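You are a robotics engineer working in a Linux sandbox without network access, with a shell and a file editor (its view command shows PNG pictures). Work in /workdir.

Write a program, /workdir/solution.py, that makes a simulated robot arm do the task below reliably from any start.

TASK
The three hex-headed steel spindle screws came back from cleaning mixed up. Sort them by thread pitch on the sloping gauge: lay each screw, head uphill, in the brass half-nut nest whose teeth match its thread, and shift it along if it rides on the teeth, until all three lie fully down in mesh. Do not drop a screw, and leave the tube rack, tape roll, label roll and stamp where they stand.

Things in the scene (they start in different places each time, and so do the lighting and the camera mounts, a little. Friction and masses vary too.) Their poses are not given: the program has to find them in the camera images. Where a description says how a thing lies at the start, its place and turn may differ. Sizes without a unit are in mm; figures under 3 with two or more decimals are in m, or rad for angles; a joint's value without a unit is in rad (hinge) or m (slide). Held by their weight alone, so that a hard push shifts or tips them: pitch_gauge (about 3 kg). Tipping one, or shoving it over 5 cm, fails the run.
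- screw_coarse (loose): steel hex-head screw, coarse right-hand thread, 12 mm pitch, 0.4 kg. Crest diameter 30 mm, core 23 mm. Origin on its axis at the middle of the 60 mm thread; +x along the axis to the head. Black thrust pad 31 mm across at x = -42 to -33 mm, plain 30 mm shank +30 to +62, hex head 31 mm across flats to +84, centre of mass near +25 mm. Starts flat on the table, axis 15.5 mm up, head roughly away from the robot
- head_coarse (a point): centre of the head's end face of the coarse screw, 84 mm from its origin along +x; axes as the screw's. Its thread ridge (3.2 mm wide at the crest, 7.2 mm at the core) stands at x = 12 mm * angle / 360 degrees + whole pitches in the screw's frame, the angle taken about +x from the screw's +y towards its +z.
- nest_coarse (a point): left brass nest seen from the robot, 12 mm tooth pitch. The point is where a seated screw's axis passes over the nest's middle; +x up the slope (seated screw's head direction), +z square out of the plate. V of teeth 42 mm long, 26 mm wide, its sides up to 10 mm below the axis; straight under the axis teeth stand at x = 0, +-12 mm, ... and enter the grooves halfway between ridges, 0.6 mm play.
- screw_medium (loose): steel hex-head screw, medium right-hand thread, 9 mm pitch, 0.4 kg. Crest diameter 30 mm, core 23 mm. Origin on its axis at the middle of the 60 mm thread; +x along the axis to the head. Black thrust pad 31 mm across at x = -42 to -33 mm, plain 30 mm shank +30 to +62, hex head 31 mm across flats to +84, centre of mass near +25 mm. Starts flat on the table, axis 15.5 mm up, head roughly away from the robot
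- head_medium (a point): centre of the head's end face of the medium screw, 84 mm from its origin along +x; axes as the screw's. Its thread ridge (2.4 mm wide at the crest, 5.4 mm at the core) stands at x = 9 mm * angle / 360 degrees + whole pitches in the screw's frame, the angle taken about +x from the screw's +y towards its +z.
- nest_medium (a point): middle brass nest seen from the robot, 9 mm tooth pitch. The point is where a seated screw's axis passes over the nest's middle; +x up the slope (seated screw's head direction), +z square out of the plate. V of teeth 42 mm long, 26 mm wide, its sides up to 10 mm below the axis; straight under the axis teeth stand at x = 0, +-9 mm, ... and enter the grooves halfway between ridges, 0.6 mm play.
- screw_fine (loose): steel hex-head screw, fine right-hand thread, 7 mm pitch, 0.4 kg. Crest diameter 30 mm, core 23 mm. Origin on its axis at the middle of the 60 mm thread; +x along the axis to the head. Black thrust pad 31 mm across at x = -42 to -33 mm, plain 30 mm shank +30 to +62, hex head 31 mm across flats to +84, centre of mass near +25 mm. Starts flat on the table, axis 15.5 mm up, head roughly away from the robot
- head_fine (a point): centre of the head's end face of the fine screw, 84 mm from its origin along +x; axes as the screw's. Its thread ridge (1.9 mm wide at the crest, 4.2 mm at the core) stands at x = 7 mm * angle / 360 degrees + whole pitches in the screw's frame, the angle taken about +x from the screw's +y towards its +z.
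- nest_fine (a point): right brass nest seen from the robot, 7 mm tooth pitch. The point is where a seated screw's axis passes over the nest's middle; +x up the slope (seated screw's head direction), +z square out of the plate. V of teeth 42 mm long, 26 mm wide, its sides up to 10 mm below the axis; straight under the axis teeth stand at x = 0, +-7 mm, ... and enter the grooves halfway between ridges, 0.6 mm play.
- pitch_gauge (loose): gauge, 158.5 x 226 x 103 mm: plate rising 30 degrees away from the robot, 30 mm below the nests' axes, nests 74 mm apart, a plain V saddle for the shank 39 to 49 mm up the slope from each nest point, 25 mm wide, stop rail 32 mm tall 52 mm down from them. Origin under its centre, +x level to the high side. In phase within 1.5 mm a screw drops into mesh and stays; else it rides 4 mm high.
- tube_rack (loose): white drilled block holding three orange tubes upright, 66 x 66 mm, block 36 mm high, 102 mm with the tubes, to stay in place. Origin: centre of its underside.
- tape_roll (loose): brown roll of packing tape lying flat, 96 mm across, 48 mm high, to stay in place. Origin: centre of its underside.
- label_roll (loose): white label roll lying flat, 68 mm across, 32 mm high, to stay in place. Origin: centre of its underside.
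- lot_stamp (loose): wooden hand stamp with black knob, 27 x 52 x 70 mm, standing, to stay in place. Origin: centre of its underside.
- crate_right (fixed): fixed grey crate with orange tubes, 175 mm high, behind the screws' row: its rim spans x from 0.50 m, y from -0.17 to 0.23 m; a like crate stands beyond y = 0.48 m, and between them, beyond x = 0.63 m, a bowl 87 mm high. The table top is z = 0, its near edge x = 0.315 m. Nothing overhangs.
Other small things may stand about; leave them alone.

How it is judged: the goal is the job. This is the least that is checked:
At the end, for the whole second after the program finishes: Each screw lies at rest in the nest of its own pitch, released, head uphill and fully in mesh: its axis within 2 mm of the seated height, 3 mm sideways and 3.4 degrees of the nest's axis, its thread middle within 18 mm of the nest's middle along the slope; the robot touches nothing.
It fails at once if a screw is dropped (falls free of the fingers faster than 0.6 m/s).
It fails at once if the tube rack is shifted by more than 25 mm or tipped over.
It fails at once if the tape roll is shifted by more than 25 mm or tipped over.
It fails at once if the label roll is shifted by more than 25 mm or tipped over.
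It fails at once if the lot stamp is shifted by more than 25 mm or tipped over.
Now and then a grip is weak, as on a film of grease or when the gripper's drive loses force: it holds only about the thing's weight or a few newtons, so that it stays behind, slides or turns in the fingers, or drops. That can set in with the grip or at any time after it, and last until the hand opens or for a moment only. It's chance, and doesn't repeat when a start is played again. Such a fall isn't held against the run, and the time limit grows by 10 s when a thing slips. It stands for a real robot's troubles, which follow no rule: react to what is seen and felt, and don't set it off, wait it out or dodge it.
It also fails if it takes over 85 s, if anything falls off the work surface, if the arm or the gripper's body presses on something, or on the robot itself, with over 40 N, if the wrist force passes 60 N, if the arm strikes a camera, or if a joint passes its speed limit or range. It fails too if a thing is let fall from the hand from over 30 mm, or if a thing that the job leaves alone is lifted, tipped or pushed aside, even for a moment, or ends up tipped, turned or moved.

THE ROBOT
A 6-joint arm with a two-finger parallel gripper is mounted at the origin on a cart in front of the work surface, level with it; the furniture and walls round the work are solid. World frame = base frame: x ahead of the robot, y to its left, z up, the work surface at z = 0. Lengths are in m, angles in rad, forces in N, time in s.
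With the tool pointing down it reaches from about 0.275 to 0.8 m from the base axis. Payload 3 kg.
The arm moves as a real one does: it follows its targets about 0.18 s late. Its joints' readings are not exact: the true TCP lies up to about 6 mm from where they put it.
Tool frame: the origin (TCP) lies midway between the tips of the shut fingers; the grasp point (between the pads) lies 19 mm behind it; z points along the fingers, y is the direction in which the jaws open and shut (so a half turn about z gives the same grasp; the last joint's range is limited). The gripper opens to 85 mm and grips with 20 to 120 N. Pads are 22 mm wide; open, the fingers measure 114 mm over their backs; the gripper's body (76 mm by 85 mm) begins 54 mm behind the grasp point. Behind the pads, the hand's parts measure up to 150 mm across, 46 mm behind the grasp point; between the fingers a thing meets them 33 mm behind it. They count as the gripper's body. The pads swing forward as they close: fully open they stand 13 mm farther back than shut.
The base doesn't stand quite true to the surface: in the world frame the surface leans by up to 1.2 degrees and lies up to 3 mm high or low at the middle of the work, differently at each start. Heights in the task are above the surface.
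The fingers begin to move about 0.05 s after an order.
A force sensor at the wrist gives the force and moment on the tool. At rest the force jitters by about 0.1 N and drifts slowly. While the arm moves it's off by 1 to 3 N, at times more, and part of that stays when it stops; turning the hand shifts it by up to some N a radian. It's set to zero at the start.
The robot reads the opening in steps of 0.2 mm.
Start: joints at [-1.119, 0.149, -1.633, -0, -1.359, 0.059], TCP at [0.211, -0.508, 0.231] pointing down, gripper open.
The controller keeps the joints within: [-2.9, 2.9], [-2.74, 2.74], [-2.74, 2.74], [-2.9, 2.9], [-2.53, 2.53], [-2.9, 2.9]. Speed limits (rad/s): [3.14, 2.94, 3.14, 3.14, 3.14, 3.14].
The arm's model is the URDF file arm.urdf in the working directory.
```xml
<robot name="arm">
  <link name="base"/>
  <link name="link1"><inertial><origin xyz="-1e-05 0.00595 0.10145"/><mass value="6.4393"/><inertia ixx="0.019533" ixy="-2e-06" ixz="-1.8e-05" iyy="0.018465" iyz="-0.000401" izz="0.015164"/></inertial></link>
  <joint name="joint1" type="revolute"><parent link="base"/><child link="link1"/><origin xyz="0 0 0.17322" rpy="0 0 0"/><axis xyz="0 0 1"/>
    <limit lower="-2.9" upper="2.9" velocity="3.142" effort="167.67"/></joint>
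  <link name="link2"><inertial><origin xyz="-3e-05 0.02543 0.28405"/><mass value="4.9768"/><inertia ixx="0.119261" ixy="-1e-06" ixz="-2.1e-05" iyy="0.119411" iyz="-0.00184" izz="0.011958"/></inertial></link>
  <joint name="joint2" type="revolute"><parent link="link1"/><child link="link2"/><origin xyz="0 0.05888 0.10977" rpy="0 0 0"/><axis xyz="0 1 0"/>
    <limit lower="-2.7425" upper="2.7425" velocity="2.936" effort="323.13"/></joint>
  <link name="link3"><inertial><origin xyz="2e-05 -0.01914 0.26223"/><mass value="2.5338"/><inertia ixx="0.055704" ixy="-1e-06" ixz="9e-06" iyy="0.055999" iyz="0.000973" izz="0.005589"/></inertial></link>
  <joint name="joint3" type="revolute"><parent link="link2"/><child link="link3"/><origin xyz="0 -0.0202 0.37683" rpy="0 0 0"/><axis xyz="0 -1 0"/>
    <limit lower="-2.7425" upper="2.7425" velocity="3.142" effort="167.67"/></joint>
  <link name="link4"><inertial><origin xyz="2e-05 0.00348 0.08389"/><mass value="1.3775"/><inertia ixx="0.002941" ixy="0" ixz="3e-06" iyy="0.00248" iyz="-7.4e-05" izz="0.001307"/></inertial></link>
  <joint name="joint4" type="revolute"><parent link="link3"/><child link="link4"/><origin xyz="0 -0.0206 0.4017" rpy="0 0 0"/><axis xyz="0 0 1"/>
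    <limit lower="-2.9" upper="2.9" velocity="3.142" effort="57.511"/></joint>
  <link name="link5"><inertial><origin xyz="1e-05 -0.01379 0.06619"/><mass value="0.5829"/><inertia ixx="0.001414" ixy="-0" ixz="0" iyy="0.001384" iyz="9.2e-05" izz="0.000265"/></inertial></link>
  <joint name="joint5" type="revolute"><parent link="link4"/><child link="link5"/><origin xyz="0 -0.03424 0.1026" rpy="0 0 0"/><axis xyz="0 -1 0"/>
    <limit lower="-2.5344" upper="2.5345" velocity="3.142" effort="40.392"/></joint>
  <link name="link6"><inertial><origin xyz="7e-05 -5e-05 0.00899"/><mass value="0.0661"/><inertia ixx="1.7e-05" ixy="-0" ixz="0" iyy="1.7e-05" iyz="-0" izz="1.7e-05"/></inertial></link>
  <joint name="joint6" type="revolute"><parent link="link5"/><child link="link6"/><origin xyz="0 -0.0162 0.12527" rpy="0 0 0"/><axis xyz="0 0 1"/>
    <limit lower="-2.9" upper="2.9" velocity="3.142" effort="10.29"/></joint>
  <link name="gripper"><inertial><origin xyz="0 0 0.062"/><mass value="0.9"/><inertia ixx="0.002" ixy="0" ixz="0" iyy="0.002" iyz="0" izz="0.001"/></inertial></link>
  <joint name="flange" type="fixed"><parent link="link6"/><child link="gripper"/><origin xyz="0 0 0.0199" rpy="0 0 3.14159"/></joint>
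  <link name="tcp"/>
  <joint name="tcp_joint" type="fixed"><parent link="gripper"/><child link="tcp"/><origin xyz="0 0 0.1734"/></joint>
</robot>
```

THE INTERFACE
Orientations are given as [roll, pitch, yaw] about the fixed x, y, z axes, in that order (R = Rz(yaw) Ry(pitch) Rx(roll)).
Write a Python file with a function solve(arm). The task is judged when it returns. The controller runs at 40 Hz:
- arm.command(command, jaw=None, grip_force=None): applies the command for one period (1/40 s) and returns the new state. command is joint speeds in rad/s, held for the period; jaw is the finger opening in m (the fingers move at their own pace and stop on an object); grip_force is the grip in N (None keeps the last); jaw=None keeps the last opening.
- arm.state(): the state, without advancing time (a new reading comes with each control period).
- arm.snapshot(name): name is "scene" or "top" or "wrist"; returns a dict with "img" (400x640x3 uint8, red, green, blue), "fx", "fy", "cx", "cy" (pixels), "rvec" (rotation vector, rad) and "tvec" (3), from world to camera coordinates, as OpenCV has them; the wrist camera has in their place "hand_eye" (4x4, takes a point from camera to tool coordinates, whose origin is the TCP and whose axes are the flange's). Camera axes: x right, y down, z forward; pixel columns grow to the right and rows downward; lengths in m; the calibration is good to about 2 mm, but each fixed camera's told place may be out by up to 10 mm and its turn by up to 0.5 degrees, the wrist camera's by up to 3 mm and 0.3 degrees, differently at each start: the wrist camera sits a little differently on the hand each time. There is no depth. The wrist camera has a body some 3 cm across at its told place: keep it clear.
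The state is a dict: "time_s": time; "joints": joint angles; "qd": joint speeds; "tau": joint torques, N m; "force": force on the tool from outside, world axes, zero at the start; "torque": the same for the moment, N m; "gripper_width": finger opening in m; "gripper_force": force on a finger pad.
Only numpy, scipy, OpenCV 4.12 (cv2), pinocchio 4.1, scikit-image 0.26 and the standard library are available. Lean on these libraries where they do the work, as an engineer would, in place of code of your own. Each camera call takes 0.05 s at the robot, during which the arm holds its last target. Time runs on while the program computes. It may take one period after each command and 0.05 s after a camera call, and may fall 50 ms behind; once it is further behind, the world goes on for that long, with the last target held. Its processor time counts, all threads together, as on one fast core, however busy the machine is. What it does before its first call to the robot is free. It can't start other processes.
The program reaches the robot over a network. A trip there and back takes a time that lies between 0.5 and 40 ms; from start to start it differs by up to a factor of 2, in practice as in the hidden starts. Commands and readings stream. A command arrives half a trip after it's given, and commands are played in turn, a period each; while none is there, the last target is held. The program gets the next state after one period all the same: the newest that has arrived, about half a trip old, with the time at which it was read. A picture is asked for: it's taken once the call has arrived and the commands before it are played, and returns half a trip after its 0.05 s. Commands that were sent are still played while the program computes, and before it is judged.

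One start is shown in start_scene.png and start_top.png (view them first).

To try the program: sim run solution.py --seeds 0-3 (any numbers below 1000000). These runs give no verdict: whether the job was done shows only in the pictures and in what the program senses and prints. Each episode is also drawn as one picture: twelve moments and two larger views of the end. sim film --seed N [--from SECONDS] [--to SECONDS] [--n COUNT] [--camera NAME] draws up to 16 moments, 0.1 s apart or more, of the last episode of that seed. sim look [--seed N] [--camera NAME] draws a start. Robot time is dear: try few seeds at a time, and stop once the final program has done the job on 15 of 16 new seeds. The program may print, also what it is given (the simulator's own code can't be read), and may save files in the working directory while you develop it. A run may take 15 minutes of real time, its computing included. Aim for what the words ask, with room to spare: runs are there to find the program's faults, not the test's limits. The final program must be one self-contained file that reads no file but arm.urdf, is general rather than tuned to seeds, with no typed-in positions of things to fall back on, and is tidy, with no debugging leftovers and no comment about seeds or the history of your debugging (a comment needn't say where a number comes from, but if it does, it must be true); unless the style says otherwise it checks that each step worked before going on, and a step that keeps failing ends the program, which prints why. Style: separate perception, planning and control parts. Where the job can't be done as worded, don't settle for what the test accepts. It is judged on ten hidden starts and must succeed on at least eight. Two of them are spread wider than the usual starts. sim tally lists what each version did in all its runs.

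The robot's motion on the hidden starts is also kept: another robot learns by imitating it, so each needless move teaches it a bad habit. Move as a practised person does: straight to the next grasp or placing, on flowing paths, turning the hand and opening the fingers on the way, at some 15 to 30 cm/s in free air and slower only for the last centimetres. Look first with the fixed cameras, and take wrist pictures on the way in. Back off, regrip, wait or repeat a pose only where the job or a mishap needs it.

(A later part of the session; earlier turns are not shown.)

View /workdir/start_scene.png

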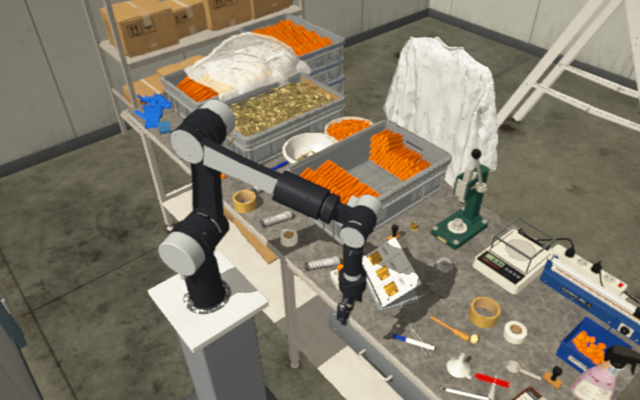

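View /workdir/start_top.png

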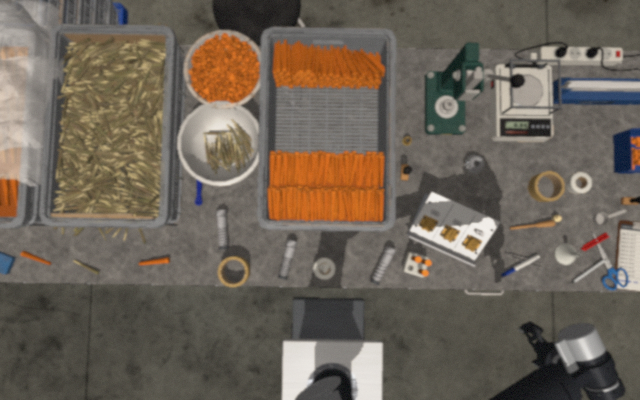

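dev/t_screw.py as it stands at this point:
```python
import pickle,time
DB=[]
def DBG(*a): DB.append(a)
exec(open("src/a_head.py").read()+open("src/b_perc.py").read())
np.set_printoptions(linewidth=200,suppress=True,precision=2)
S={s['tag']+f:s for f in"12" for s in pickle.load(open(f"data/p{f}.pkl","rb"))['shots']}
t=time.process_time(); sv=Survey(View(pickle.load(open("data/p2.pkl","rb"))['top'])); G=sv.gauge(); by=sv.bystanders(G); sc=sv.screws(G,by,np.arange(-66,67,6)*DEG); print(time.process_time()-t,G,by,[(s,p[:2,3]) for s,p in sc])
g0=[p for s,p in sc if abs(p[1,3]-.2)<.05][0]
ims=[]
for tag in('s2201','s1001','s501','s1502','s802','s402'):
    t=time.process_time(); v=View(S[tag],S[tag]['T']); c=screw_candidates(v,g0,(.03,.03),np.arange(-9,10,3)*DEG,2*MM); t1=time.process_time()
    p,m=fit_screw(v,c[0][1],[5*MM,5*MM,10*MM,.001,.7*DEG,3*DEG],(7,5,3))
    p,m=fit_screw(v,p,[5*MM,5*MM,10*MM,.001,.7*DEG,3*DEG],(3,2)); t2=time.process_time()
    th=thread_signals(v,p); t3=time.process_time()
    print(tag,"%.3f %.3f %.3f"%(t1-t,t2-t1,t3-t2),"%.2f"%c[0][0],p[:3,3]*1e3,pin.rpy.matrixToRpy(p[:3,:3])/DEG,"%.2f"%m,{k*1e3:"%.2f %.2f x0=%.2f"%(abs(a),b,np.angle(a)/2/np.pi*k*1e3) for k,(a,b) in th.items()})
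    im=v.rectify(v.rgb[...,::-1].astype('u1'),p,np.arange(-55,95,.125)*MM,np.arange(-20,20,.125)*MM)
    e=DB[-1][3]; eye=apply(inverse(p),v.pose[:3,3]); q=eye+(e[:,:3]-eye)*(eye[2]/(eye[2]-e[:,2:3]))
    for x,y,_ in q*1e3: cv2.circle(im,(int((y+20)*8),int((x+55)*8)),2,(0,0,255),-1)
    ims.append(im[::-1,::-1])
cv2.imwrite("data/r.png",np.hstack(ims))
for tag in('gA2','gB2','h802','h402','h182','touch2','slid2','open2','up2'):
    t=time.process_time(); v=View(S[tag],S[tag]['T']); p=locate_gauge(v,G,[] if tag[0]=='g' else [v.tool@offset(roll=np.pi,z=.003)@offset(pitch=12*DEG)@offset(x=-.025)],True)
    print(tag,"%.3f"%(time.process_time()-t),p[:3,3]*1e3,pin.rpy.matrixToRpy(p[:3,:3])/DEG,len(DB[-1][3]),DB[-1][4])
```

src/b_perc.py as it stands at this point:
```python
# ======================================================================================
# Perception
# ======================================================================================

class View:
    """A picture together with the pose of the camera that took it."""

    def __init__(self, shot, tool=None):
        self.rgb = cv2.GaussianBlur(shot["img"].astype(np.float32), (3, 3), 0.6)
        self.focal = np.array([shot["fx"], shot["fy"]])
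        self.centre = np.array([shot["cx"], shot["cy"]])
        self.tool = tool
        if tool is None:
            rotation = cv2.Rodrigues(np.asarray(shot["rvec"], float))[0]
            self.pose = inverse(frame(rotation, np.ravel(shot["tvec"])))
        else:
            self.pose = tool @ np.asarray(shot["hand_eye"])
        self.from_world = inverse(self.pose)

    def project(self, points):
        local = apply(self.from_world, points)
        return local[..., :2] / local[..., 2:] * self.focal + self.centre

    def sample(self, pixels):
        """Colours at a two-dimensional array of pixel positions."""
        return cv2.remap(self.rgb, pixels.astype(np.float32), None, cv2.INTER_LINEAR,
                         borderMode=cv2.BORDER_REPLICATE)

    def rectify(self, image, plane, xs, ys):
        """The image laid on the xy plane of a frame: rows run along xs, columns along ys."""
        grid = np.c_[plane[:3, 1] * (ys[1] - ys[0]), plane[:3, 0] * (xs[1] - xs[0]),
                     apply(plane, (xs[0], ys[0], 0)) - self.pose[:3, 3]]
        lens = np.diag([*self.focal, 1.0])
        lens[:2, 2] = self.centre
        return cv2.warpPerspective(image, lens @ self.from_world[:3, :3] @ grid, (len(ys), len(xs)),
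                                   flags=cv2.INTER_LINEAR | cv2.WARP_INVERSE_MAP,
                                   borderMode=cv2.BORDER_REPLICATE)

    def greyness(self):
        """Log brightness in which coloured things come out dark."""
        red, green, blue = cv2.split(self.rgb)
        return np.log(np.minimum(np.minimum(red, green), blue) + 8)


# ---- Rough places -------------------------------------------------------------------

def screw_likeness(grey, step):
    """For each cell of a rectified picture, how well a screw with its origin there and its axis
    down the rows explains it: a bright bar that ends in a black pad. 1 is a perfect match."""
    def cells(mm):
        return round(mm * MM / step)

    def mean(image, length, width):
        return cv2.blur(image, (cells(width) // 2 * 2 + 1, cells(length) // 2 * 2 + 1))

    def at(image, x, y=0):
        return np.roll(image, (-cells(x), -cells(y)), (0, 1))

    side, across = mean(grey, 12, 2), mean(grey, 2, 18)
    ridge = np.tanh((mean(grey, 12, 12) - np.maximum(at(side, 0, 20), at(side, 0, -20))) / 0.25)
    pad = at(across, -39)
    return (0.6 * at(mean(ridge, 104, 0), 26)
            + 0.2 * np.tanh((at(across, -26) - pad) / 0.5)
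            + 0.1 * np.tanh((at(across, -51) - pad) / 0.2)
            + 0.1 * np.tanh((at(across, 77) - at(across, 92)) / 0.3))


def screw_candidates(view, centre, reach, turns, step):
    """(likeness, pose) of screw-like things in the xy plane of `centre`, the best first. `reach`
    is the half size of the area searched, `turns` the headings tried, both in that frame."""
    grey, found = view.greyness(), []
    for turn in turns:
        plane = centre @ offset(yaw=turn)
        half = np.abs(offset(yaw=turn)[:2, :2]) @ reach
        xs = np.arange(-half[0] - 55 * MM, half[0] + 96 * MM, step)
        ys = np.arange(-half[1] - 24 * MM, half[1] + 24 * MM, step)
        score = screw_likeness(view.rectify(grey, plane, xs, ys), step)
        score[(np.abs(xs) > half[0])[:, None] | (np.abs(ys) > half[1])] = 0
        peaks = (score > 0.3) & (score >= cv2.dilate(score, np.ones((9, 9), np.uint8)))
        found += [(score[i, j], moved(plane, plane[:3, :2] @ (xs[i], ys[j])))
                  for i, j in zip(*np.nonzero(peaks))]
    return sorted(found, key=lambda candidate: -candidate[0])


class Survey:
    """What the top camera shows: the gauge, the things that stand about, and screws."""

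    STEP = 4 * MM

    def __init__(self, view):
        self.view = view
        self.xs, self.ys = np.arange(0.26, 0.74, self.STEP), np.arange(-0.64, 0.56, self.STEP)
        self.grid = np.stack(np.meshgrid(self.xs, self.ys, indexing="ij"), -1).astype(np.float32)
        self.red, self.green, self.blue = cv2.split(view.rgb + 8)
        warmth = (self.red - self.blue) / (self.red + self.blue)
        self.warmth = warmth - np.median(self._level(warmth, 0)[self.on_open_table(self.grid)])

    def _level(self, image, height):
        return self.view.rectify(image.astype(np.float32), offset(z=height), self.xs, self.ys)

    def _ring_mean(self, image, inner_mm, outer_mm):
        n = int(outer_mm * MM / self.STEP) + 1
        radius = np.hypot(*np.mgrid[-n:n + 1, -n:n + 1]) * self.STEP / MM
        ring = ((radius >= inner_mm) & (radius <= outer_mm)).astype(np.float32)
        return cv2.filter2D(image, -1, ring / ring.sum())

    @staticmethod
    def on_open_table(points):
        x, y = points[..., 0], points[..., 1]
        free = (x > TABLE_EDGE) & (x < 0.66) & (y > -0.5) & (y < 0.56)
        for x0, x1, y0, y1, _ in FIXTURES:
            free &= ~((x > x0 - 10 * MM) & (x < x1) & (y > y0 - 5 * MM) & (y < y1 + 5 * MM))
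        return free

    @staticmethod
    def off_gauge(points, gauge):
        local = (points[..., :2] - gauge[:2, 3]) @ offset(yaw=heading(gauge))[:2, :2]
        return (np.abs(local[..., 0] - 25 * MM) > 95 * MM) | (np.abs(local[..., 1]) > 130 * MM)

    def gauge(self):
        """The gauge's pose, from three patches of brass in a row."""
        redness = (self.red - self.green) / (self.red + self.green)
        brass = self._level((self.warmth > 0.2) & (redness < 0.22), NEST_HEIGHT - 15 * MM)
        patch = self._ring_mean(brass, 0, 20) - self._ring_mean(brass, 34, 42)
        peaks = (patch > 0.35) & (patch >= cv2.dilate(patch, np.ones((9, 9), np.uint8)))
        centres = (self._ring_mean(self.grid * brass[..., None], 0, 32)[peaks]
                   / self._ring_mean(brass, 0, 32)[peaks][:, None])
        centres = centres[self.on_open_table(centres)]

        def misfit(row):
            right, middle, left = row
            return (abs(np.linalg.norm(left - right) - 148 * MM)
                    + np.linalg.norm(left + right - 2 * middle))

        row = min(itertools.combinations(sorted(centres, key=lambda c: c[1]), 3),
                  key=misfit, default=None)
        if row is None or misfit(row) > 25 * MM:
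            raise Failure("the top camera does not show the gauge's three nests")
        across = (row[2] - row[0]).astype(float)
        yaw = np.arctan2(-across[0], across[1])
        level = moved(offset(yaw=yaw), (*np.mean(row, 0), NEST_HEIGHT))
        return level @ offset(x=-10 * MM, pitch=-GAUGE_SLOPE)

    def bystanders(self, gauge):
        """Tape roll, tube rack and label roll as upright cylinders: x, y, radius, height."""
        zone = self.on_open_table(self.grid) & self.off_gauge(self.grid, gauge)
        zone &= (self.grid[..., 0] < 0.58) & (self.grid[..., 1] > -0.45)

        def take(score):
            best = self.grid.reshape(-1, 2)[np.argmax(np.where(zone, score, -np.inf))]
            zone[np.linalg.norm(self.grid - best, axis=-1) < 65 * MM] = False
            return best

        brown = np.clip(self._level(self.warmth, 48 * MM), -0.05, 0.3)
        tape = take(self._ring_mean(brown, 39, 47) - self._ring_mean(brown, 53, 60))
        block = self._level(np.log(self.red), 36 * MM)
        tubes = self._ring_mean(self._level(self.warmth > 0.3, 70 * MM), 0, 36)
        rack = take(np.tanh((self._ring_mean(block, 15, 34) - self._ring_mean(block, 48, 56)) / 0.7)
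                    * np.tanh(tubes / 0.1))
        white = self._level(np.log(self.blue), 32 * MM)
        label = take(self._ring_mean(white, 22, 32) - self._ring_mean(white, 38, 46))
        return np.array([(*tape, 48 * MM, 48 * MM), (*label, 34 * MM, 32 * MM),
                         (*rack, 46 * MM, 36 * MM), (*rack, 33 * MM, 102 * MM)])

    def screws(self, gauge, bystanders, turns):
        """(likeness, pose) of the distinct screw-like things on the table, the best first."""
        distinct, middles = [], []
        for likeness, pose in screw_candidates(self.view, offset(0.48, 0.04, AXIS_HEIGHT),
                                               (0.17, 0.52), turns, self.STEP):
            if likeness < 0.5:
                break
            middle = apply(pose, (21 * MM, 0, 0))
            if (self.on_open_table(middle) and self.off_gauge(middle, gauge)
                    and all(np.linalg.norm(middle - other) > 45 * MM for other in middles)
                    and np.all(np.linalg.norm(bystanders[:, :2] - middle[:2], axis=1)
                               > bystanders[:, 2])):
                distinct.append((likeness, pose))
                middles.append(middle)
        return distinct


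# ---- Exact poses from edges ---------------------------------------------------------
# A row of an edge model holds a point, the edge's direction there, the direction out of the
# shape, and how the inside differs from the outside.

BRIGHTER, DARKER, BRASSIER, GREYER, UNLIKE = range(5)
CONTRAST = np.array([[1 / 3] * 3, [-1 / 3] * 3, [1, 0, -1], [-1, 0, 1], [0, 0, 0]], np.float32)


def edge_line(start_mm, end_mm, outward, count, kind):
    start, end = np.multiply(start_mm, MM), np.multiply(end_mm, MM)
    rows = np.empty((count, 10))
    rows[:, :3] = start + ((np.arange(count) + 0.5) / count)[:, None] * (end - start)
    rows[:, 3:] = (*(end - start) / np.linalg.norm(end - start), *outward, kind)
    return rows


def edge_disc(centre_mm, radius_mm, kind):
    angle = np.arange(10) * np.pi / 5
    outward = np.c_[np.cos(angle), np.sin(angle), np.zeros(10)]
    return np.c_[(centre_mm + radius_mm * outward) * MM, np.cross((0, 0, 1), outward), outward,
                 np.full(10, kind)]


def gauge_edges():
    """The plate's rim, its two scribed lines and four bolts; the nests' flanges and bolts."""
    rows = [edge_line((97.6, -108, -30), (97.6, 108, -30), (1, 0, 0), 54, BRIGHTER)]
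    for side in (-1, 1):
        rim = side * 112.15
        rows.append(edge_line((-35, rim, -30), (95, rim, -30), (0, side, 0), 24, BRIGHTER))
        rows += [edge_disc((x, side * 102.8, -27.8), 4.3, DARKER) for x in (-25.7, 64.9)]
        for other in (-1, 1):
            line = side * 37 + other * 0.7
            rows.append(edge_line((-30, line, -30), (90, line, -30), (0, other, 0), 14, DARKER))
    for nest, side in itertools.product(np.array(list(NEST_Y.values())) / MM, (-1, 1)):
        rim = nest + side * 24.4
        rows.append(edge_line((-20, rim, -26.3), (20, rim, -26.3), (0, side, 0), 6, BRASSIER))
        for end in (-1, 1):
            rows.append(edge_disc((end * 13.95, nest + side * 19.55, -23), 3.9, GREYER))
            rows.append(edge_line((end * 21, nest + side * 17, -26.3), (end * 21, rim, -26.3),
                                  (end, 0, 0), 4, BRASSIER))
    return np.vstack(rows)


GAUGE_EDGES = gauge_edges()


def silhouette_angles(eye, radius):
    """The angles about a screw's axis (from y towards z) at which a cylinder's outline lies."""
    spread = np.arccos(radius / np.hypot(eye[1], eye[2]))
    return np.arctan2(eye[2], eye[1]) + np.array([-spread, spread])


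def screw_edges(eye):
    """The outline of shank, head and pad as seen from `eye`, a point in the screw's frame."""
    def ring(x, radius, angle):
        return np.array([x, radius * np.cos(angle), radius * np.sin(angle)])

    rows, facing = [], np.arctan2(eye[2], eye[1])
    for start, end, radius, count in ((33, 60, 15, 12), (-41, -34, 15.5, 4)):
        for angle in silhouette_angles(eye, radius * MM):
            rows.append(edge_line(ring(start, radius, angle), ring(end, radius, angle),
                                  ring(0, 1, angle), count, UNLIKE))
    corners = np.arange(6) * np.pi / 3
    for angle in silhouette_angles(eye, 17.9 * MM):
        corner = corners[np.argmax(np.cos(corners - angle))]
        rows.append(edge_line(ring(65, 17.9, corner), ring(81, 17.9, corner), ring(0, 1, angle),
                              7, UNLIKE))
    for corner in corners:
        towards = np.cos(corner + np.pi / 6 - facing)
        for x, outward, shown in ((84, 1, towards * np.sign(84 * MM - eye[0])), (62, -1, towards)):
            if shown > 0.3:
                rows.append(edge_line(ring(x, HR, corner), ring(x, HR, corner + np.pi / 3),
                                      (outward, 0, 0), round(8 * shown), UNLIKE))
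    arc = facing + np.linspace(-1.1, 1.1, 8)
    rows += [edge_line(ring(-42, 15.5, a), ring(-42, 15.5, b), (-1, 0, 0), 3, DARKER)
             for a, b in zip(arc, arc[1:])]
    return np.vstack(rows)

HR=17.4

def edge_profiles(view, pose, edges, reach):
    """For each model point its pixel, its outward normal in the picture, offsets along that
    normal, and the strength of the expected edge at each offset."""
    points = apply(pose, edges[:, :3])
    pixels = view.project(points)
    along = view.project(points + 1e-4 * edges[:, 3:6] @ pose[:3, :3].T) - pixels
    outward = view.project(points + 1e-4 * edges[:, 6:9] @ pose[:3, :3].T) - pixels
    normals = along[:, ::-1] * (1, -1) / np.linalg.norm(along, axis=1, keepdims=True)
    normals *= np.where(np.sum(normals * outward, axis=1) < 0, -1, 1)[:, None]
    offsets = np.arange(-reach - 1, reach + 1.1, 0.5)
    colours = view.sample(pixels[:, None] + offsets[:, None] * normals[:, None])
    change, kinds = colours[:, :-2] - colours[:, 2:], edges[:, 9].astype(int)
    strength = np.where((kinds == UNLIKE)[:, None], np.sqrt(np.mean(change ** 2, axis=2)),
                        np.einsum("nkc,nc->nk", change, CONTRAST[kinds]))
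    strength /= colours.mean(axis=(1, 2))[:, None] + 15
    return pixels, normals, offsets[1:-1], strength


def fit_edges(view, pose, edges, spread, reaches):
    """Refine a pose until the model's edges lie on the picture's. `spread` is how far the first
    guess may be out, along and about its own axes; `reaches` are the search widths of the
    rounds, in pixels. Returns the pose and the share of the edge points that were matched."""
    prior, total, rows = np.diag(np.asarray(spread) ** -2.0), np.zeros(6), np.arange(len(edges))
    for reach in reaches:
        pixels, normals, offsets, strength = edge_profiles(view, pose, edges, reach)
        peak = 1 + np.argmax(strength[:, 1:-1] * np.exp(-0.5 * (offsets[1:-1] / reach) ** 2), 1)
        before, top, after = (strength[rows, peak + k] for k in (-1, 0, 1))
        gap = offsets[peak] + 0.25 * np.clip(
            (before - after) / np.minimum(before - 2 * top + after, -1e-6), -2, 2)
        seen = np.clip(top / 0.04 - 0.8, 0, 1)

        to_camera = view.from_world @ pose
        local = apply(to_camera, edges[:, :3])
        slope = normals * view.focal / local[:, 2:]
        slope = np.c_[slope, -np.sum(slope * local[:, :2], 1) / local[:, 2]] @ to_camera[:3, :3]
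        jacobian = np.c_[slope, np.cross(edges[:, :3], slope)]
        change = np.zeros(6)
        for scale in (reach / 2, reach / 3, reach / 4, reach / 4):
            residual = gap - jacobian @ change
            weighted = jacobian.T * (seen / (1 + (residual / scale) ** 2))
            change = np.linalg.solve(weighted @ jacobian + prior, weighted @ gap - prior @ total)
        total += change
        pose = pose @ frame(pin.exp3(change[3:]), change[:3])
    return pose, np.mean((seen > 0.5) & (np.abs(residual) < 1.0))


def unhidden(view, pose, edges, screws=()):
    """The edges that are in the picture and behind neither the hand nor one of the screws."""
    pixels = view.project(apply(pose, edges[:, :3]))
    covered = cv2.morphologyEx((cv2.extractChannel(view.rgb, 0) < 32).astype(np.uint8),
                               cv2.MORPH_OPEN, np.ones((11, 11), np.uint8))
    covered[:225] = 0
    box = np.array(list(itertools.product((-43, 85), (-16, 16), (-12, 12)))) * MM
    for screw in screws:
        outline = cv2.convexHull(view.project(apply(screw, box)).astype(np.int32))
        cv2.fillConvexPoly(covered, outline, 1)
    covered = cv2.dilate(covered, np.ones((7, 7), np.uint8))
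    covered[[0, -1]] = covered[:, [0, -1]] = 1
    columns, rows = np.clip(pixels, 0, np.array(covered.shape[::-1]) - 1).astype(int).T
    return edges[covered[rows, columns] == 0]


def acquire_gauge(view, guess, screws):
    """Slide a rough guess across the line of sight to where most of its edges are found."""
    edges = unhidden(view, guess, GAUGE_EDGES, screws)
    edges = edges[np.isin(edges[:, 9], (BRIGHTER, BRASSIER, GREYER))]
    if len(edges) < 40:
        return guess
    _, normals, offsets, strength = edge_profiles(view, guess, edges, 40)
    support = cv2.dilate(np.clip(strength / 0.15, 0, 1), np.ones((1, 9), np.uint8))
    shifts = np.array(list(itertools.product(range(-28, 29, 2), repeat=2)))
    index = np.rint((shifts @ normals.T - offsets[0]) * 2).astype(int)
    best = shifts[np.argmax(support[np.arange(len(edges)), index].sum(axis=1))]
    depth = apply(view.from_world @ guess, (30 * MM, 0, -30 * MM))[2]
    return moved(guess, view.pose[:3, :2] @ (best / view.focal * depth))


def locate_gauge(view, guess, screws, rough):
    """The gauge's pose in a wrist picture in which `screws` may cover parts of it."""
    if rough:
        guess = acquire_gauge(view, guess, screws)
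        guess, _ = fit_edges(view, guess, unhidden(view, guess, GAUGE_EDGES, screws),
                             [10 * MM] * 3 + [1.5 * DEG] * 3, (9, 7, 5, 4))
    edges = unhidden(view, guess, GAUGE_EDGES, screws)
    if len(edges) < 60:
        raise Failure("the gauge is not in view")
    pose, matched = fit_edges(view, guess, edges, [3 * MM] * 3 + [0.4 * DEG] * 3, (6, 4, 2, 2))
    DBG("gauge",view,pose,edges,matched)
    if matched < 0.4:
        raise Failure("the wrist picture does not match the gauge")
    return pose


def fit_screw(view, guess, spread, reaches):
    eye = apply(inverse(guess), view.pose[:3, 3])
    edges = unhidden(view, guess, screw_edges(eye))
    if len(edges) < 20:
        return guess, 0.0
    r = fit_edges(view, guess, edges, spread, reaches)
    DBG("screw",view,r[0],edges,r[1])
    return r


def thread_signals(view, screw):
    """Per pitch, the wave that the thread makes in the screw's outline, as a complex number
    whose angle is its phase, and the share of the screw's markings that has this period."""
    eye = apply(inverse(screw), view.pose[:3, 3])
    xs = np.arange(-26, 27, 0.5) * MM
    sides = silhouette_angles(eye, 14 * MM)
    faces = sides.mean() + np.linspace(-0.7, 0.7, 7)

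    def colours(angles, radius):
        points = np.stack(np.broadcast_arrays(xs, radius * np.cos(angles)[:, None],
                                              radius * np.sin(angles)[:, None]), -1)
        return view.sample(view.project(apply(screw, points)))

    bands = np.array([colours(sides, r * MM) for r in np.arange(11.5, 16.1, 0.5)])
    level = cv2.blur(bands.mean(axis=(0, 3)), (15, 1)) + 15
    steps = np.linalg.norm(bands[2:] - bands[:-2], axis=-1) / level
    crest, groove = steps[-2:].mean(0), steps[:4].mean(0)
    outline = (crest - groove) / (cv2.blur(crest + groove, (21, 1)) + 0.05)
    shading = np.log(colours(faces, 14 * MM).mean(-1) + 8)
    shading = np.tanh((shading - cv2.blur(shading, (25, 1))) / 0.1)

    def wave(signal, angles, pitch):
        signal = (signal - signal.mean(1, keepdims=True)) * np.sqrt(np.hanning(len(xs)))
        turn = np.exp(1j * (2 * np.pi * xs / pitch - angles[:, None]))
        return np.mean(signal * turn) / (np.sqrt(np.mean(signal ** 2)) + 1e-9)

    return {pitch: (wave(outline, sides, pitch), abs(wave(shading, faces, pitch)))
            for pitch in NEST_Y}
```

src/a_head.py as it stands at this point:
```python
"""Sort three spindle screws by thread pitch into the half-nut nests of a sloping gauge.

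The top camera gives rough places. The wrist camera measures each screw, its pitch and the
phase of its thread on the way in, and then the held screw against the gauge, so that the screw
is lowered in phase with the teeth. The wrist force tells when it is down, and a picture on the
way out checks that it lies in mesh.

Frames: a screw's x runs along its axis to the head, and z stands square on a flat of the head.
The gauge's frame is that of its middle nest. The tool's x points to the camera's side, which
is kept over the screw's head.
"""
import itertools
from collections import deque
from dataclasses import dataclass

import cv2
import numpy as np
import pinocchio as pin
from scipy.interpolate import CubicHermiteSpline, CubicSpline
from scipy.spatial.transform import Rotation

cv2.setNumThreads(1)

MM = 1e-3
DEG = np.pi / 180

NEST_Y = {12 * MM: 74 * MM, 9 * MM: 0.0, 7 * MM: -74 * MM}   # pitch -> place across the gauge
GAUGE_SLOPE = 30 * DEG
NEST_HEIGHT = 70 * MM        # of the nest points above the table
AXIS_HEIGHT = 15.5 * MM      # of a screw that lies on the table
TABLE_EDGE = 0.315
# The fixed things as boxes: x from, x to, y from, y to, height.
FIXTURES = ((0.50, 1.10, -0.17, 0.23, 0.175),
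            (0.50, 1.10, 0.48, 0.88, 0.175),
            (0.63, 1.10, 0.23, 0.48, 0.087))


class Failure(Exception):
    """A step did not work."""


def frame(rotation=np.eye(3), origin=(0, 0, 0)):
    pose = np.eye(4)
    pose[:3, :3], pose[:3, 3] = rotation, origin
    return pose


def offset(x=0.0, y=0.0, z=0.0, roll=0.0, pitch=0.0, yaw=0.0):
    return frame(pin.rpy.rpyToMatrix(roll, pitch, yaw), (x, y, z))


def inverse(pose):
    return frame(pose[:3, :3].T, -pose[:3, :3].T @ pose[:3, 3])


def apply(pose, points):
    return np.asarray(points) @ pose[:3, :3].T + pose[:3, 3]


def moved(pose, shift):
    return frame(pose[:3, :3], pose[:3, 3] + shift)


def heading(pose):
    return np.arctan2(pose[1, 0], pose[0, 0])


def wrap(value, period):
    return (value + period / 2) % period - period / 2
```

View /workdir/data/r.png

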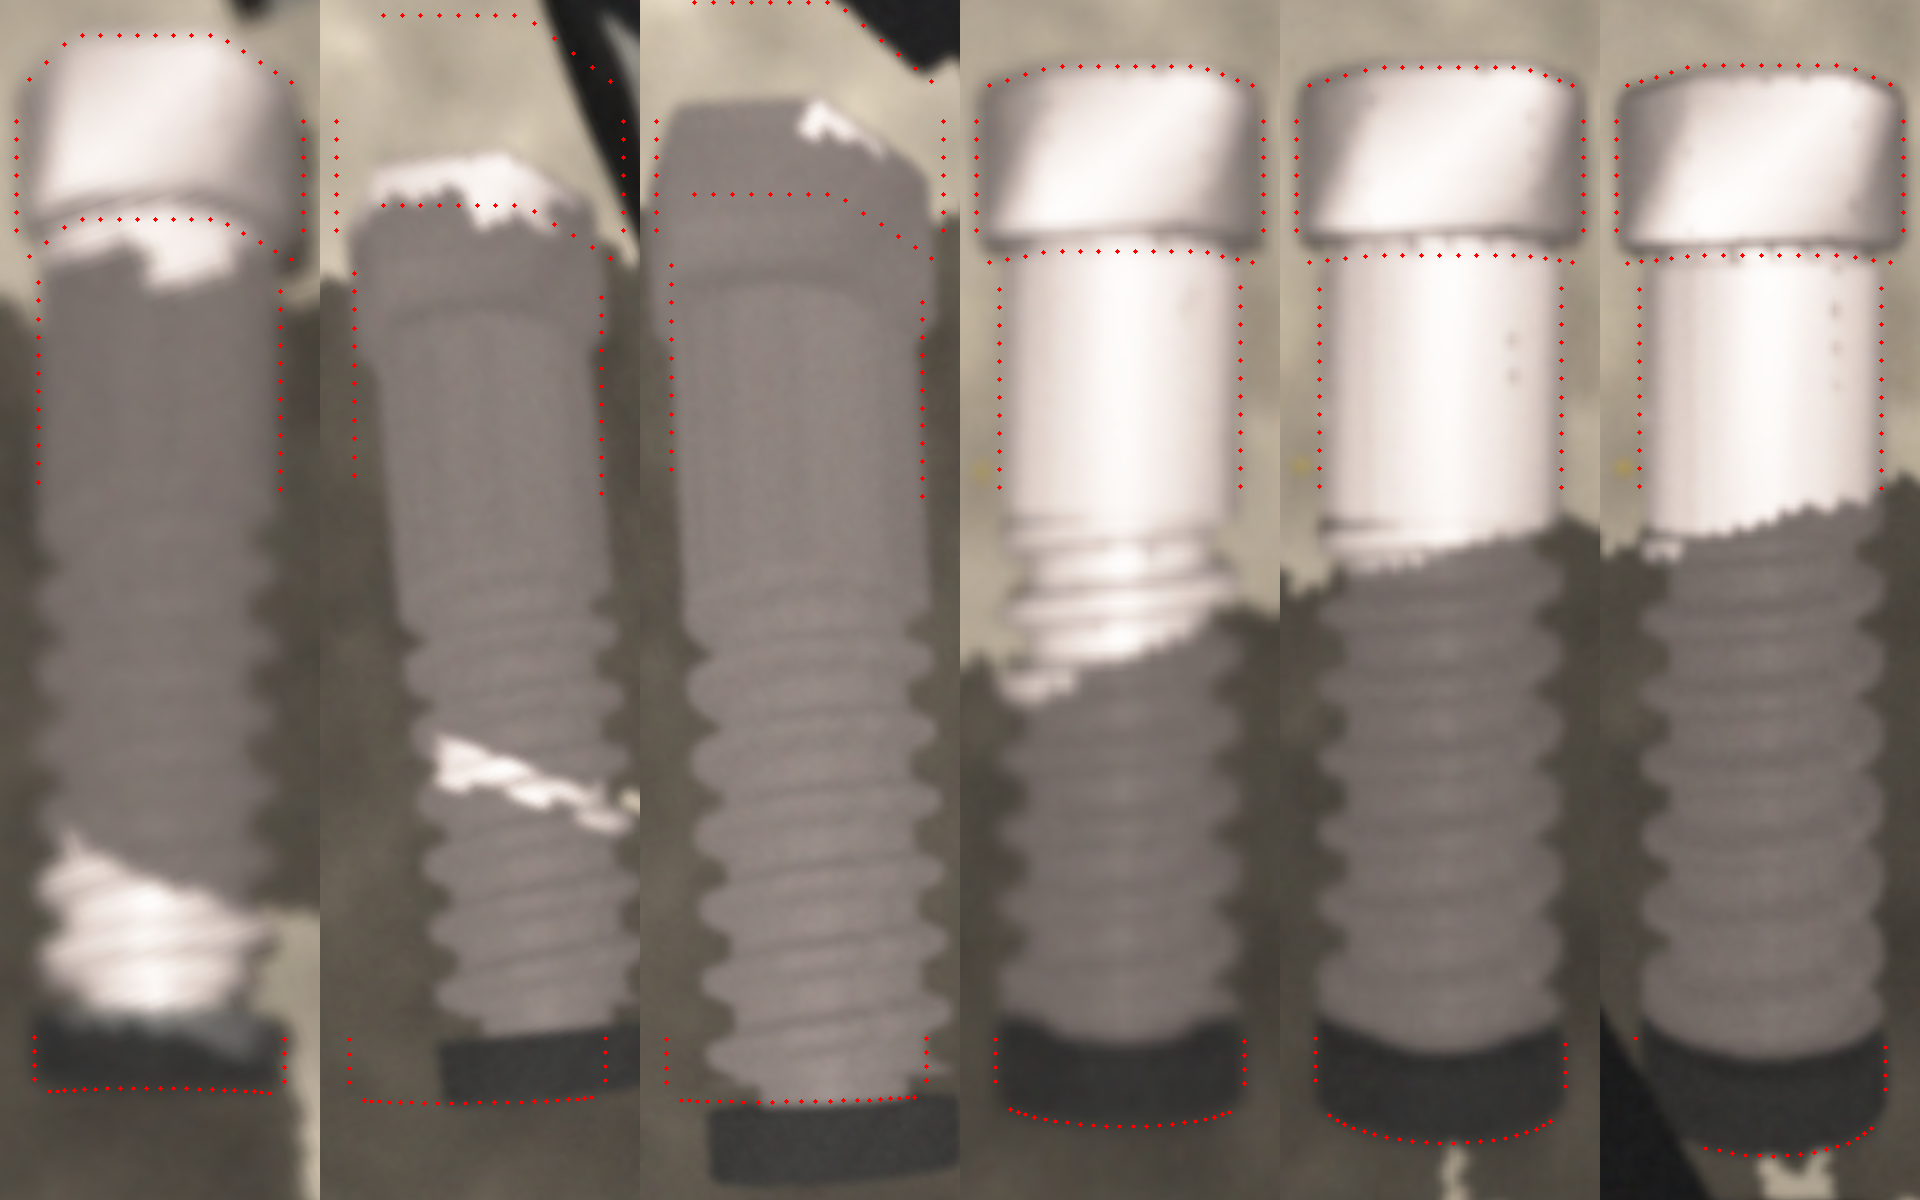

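```bash
cd /workdir; python - <<'E'
s=open("src/b_perc.py").read()
a=s.index("def screw_edges(eye)"); b=s.index("def edge_profiles")
s=s[:a]+'''def screw_edges(eye, rough=False):
    """The outline of shank, head and pad as seen from `eye`, a point in the screw's frame.
    The rough model adds the thread as a plain cylinder."""
    def ring(x, radius, angle):
        return np.array([x, radius * np.cos(angle), radius * np.sin(angle)])

    def rim(x, radius, kind):
        arc = facing + np.linspace(-1.1, 1.1, 6)
        return [edge_line(ring(x, radius, a), ring(x, radius, b), (-1, 0, 0), 3, kind)
                for a, b in zip(arc, arc[1:])]

    facing = np.arctan2(eye[2], eye[1])
    cylinders = [(33, 60, 15, 12), (-41, -34, 15.5, 4)]
    rows = rim(-42, 15.5, DARKER)
    if rough:
        cylinders.append((-28, 28, 14, 12))
        rows += rim(-31, 13.5, BRIGHTER)
    for start, end, radius, count in cylinders:
        rows += [edge_line(ring(start, radius, angle), ring(end, radius, angle), ring(0, 1, angle),
                           count, UNLIKE) for angle in silhouette_angles(eye, radius * MM)]
    corners = np.arange(6) * np.pi / 3
    for angle in silhouette_angles(eye, 17.9 * MM):
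        corner = corners[np.argmax(np.cos(corners - angle))]
        rows.append(edge_line(ring(65, 17.8, corner), ring(81, 17.8, corner), ring(0, 1, angle),
                              7, UNLIKE))
    for corner in corners:
        towards = np.cos(corner + np.pi / 6 - facing)
        for x, outward, shown in ((83.6, 1, towards * np.sign(84 * MM - eye[0])),
                                  (62.6, -1, towards)):
            if shown > 0.3:
                rows.append(edge_line(ring(x, 17.4, corner), ring(x, 17.4, corner + np.pi / 3),
                                      (outward, 0, 0), round(7 * shown), UNLIKE))
    return np.vstack(rows)


def project_edges(view, pose, edges):
    """The pixels of a model's points and their outward normals in the picture."""
    points = apply(pose, edges[:, :3])
    pixels = view.project(points)
    along = view.project(points + 1e-4 * edges[:, 3:6] @ pose[:3, :3].T) - pixels
    outward = view.project(points + 1e-4 * edges[:, 6:9] @ pose[:3, :3].T) - pixels
    normals = along[:, ::-1] * (1, -1) / np.linalg.norm(along, axis=1, keepdims=True)
    return pixels, normals * np.where(np.sum(normals * outward, axis=1) < 0, -1, 1)[:, None]


def acquire(view, guesses, edges, span):
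    """Slide each guess across the line of sight, by up to `span` pixels, to where the picture
    has most of the model's edges. Returns (share of edges found, pose) for each, best first."""
    half, n = cv2.resize(view.rgb, None, fx=0.5, fy=0.5, interpolation=cv2.INTER_AREA), span // 2
    scale = 1 / (cv2.blur(cv2.transform(half, CONTRAST[:1]), (5, 5)) + 15)
    slopes = [cv2.Sobel(half, -1, dx, 1 - dx, ksize=1) for dx in (1, 0)]

    @functools.cache
    def support(kind, sector):
        angle = sector * np.pi / 6
        change = cv2.addWeighted(slopes[0], -np.cos(angle), slopes[1], -np.sin(angle), 0)
        if kind == UNLIKE:
            strength = cv2.sqrt(cv2.transform(change * change, CONTRAST[:1]))
        else:
            strength = cv2.transform(change, CONTRAST[kind:kind + 1])
        return np.pad(cv2.blur(np.clip(strength * scale / 0.25, 0, 1), (2, 2), anchor=(0, 0)), n)

    results, last = [], np.array(half.shape[1::-1]) - 1
    for guess in guesses:
        pixels, normals = project_edges(view, guess, edges)
        cells = np.clip((pixels - 0.5) // 2, 0, last).astype(int)
        sectors = np.rint(np.arctan2(normals[:, 1], normals[:, 0]) / (np.pi / 6)).astype(int)
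        sectors %= np.where(edges[:, 9] == UNLIKE, 6, 12)
        votes = np.zeros((2 * n + 1, 2 * n + 1), np.float32)
        for (u, v), kind, sector in zip(cells.tolist(), edges[:, 9].astype(int).tolist(),
                                        sectors.tolist()):
            votes += support(kind, sector)[v:v + 2 * n + 1, u:u + 2 * n + 1]
        _, most, _, best = cv2.minMaxLoc(votes)
        depth = apply(view.from_world @ guess, edges[:, :3].mean(0))[2]
        shift = view.pose[:3, :2] @ (2 * (np.array(best) - n) / view.focal * depth)
        results.append((most / len(edges), moved(guess, shift)))
    return sorted(results, key=lambda result: -result[0])


def fit_edges(view, pose, edges, spread, reaches):
    """Refine a pose until the model's edges lie on the picture's. `spread` is how far the first
    guess may be out, along and about its own axes; `reaches` are the search widths of the
    rounds, in pixels. Returns the pose and the share of the edge points that were matched."""
    if len(edges) < 20:
        return pose, 0.0
    prior, total = np.diag(np.asarray(spread) ** -2.0), np.zeros(6)
    rows, kinds = np.arange(len(edges)), edges[:, 9].astype(int)
    for reach in reaches:
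        pixels, normals = project_edges(view, pose, edges)
        offsets = np.arange(-reach - 1, reach + 1.1, 0.5)
        colours = view.sample(pixels[:, None] + offsets[:, None] * normals[:, None])
        change, offsets = colours[:, :-2] - colours[:, 2:], offsets[1:-1]
        strength = np.where((kinds == UNLIKE)[:, None], np.sqrt(change ** 2 @ CONTRAST[0]),
                            np.einsum("nkc,nc->nk", change, CONTRAST[kinds]))
        strength /= colours.reshape(len(edges), -1).mean(1, keepdims=True) + 15
        peak = 1 + np.argmax(strength[:, 1:-1] * np.exp(-0.5 * (offsets[1:-1] / reach) ** 2), 1)
        before, top, after = (strength[rows, peak + k] for k in (-1, 0, 1))
        gap = offsets[peak] + 0.25 * np.clip(
            (before - after) / np.minimum(before - 2 * top + after, -1e-6), -2, 2)
        seen = np.clip(top / 0.04 - 0.8, 0, 1)

        to_camera = view.from_world @ pose
        local = apply(to_camera, edges[:, :3])
        slope = normals * view.focal / local[:, 2:]
        slope = np.c_[slope, -np.sum(slope * local[:, :2], 1) / local[:, 2]] @ to_camera[:3, :3]
        jacobian = np.c_[slope, np.cross(edges[:, :3], slope)]
        step, residual = np.zeros(6), gap
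        for scale in (reach / 2, reach / 3, reach / 4):
            weighted = jacobian.T * (seen / (1 + (residual / scale) ** 2))
            step = np.linalg.solve(weighted @ jacobian + prior, weighted @ gap - prior @ total)
            residual = gap - jacobian @ step
        total += step
        pose = pose @ frame(pin.exp3(step[3:]), step[:3])
    return pose, np.mean((seen > 0.5) & (np.abs(residual) < 1.2))


def unhidden(view, pose, edges, screws=()):
    """The edges that are in the picture and behind neither the hand nor one of the screws."""
    covered = view.hand.copy()
    box = np.array(list(itertools.product((-44, 86), (-18, 18), (-12, 12)))) * MM
    for screw in screws:
        outline = cv2.convexHull(view.project(apply(screw, box)).astype(np.int32))
        cv2.fillConvexPoly(covered, outline, 1)
    return edges[~View.lookup(covered, view.project(apply(pose, edges[:, :3])))]


def locate_gauge(view, guess, screws, rough=False):
    """The gauge's pose in a wrist picture in which `screws` may cover parts of it."""
    if rough:
        edges = unhidden(view, guess, GAUGE_EDGES[::2], screws)
        if len(edges):
            guess = acquire(view, [guess @ offset(z=z * MM) for z in (-6, 0, 6)], edges, 32)[0][1]
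        guess, _ = fit_edges(view, guess, unhidden(view, guess, GAUGE_EDGES[::2], screws),
                             [10 * MM] * 3 + [1.5 * DEG] * 3, (8, 6, 4))
    edges = unhidden(view, guess, GAUGE_EDGES, screws)
    pose, matched = fit_edges(view, guess, edges, [3 * MM] * 3 + [0.4 * DEG] * 3, (6, 3, 2))
    DBG("gauge",view,pose,edges,matched)
    if matched < 0.4:
        raise Failure("the wrist picture does not match the gauge")
    return pose


def locate_screw(view, guesses, spread, span=0):
    """A screw's pose in a wrist picture, or None. With a `span` it is first looked for that
    many pixels round the guesses."""
    def model(pose, rough=False):
        return unhidden(view, pose, screw_edges(apply(inverse(pose), view.pose[:3, 3]), rough))

    if span:
        edges = model(guesses[len(guesses) // 2], rough=True)
        if len(edges) < 20:
            return None
        guesses = [pose for _, pose in acquire(view, guesses, edges, span)[:2]]
    edges = model(guesses[0])
    pose, matched = max((fit_edges(view, guess, edges, spread, (6, 4, 3, 2)) for guess in guesses),
                        key=lambda fit: fit[1])
    DBG("screw",view,pose,edges,matched)
    return pose if matched > 0.45 else None


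'''+s[s.index("def thread_signals"):]
s=s.replace('''    def greyness(self):''','''    @functools.cached_property
    def hand(self):
        """Mask of the black hand at the foot of a wrist picture, and of the picture's border."""
        mask = (cv2.extractChannel(self.rgb, 0) < 32).astype(np.uint8)
        mask[:225] = 0
        mask = cv2.erode(mask, np.ones((13, 13), np.uint8))
        mask = cv2.dilate(mask, np.ones((17, 17), np.uint8))
        mask[[0, -1]] = mask[:, [0, -1]] = 1
        return mask

    @staticmethod
    def lookup(mask, pixels):
        cells = np.clip(pixels, 0, np.array(mask.shape[::-1]) - 1).astype(int)
        return mask[cells[..., 1], cells[..., 0]] > 0

    def greyness(self):''')
open("src/b_perc.py","w").write(s)
h=open("src/a_head.py").read().replace("import itertools","import functools\nimport itertools"); open("src/a_head.py","w").write(h)
t=open("dev/t_screw.py").read()
a=t.index("    t=time.process_time(); v=View(S[tag],S[tag]['T']); c="); b=t.index("    th=thread")
t=t[:a]+"    t=time.process_time(); v=View(S[tag],S[tag]['T']); t1=time.process_time(); locate_screw(v,[g0@offset(z=z*MM,yaw=a*DEG) for a in range(-9,10,3) for z in(-8,0,8)],[5*MM,5*MM,10*MM,.001,.7*DEG,3*DEG],36); p,m=DB[-1][2],DB[-1][4]; c=[[0]]; t2=time.process_time()\n"+t[b:]
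open("dev/t_screw.py","w").write(t)
E
python dev/t_screw.py
```

```text
0.763357955 [[ 0.8   0.4  -0.46  0.49]
 [-0.34  0.92  0.2  -0.37]
 [ 0.5   0.    0.87  0.07]
 [ 0.    0.    0.    1.  ]] [[ 0.38  0.3   0.05  0.05]
 [ 0.39 -0.02  0.03  0.03]
 [ 0.37 -0.26  0.05  0.04]
 [ 0.37 -0.26  0.03  0.1 ]] [(np.float32(0.82534266), array([0.39, 0.45])), (np.float32(0.8234618), array([ 0.41, -0.16])), (np.float32(0.7997733), array([0.41, 0.2 ]))]
s2201 0.015 0.127 0.004 0.00 [398.77 198.91   9.4 ] [-0.    0.07 26.54] 0.85 {12.0: '0.08 0.03 x0=-4.01', 9.000000000000002: '0.53 0.08 x0=1.17', 7.0: '0.06 0.03 x0=-0.42'}
s1001 0.032 0.099 0.004 0.00 [400.15 200.31   6.96] [-0.   -0.06 26.48] 0.78 {12.0: '0.07 0.05 x0=-3.54', 9.000000000000002: '0.49 0.04 x0=0.16', 7.0: '0.10 0.02 x0=-3.32'}
s501 0.021 0.110 0.004 0.00 [400.49 200.5    7.76] [ 0.   -0.21 26.48] 0.84 {12.0: '0.03 0.04 x0=-2.72', 9.000000000000002: '0.56 0.22 x0=-0.00', 7.0: '0.05 0.04 x0=-3.35'}
s1502 0.034 0.101 0.004 0.00 [402.21 201.9    4.87] [ 0.02  0.02 26.42] 0.69 {12.0: '0.06 0.14 x0=0.26', 9.000000000000002: '0.52 0.16 x0=0.07', 7.0: '0.01 0.03 x0=-2.75'}
s802 0.019 0.123 0.004 0.00 [402.24 201.53   5.01] [-0.    0.03 26.48] 0.67 {12.0: '0.05 0.07 x0=-0.27', 9.000000000000002: '0.59 0.43 x0=-0.09', 7.0: '0.07 0.04 x0=-2.61'}
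s402 0.046 0.104 0.004 0.00 [402.6  201.63   5.97] [ 0.05 -0.05 26.36] 0.62 {12.0: '0.05 0.04 x0=0.92', 9.000000000000002: '0.58 0.47 x0=-0.06', 7.0: '0.04 0.03 x0=-2.70'}
gA2 0.240 [ 486.92 -355.68   69.38] [  1.25 -30.18 -24.14] 333 0.9309309309309309
gB2 0.108 [ 487.4  -355.93   69.53] [  1.48 -30.46 -24.06] 402 0.9477611940298507
h802 0.111 [ 487.14 -355.89   69.73] [  1.54 -30.39 -24.07] 310 0.8580645161290322
h402 0.133 [ 487.44 -356.13   70.05] [  1.49 -30.41 -24.01] 324 0.7191358024691358
h182 0.122 [ 487.58 -356.27   70.35] [  1.5  -30.32 -24.03] 320 0.746875
touch2 0.112 [ 488.77 -356.91   70.47] [  1.5  -30.29 -24.15] 289 0.8062283737024222
slid2 0.117 [ 494.86 -359.62   70.48] [  1.47 -30.29 -24.55] 291 0.7903780068728522
open2 0.111 [ 494.81 -359.42   70.5 ] [  1.5  -30.18 -24.53] 302 0.7086092715231788
up2 0.120 [ 494.47 -359.39   70.17] [  1.55 -30.28 -24.55] 291 0.6838487972508591
```

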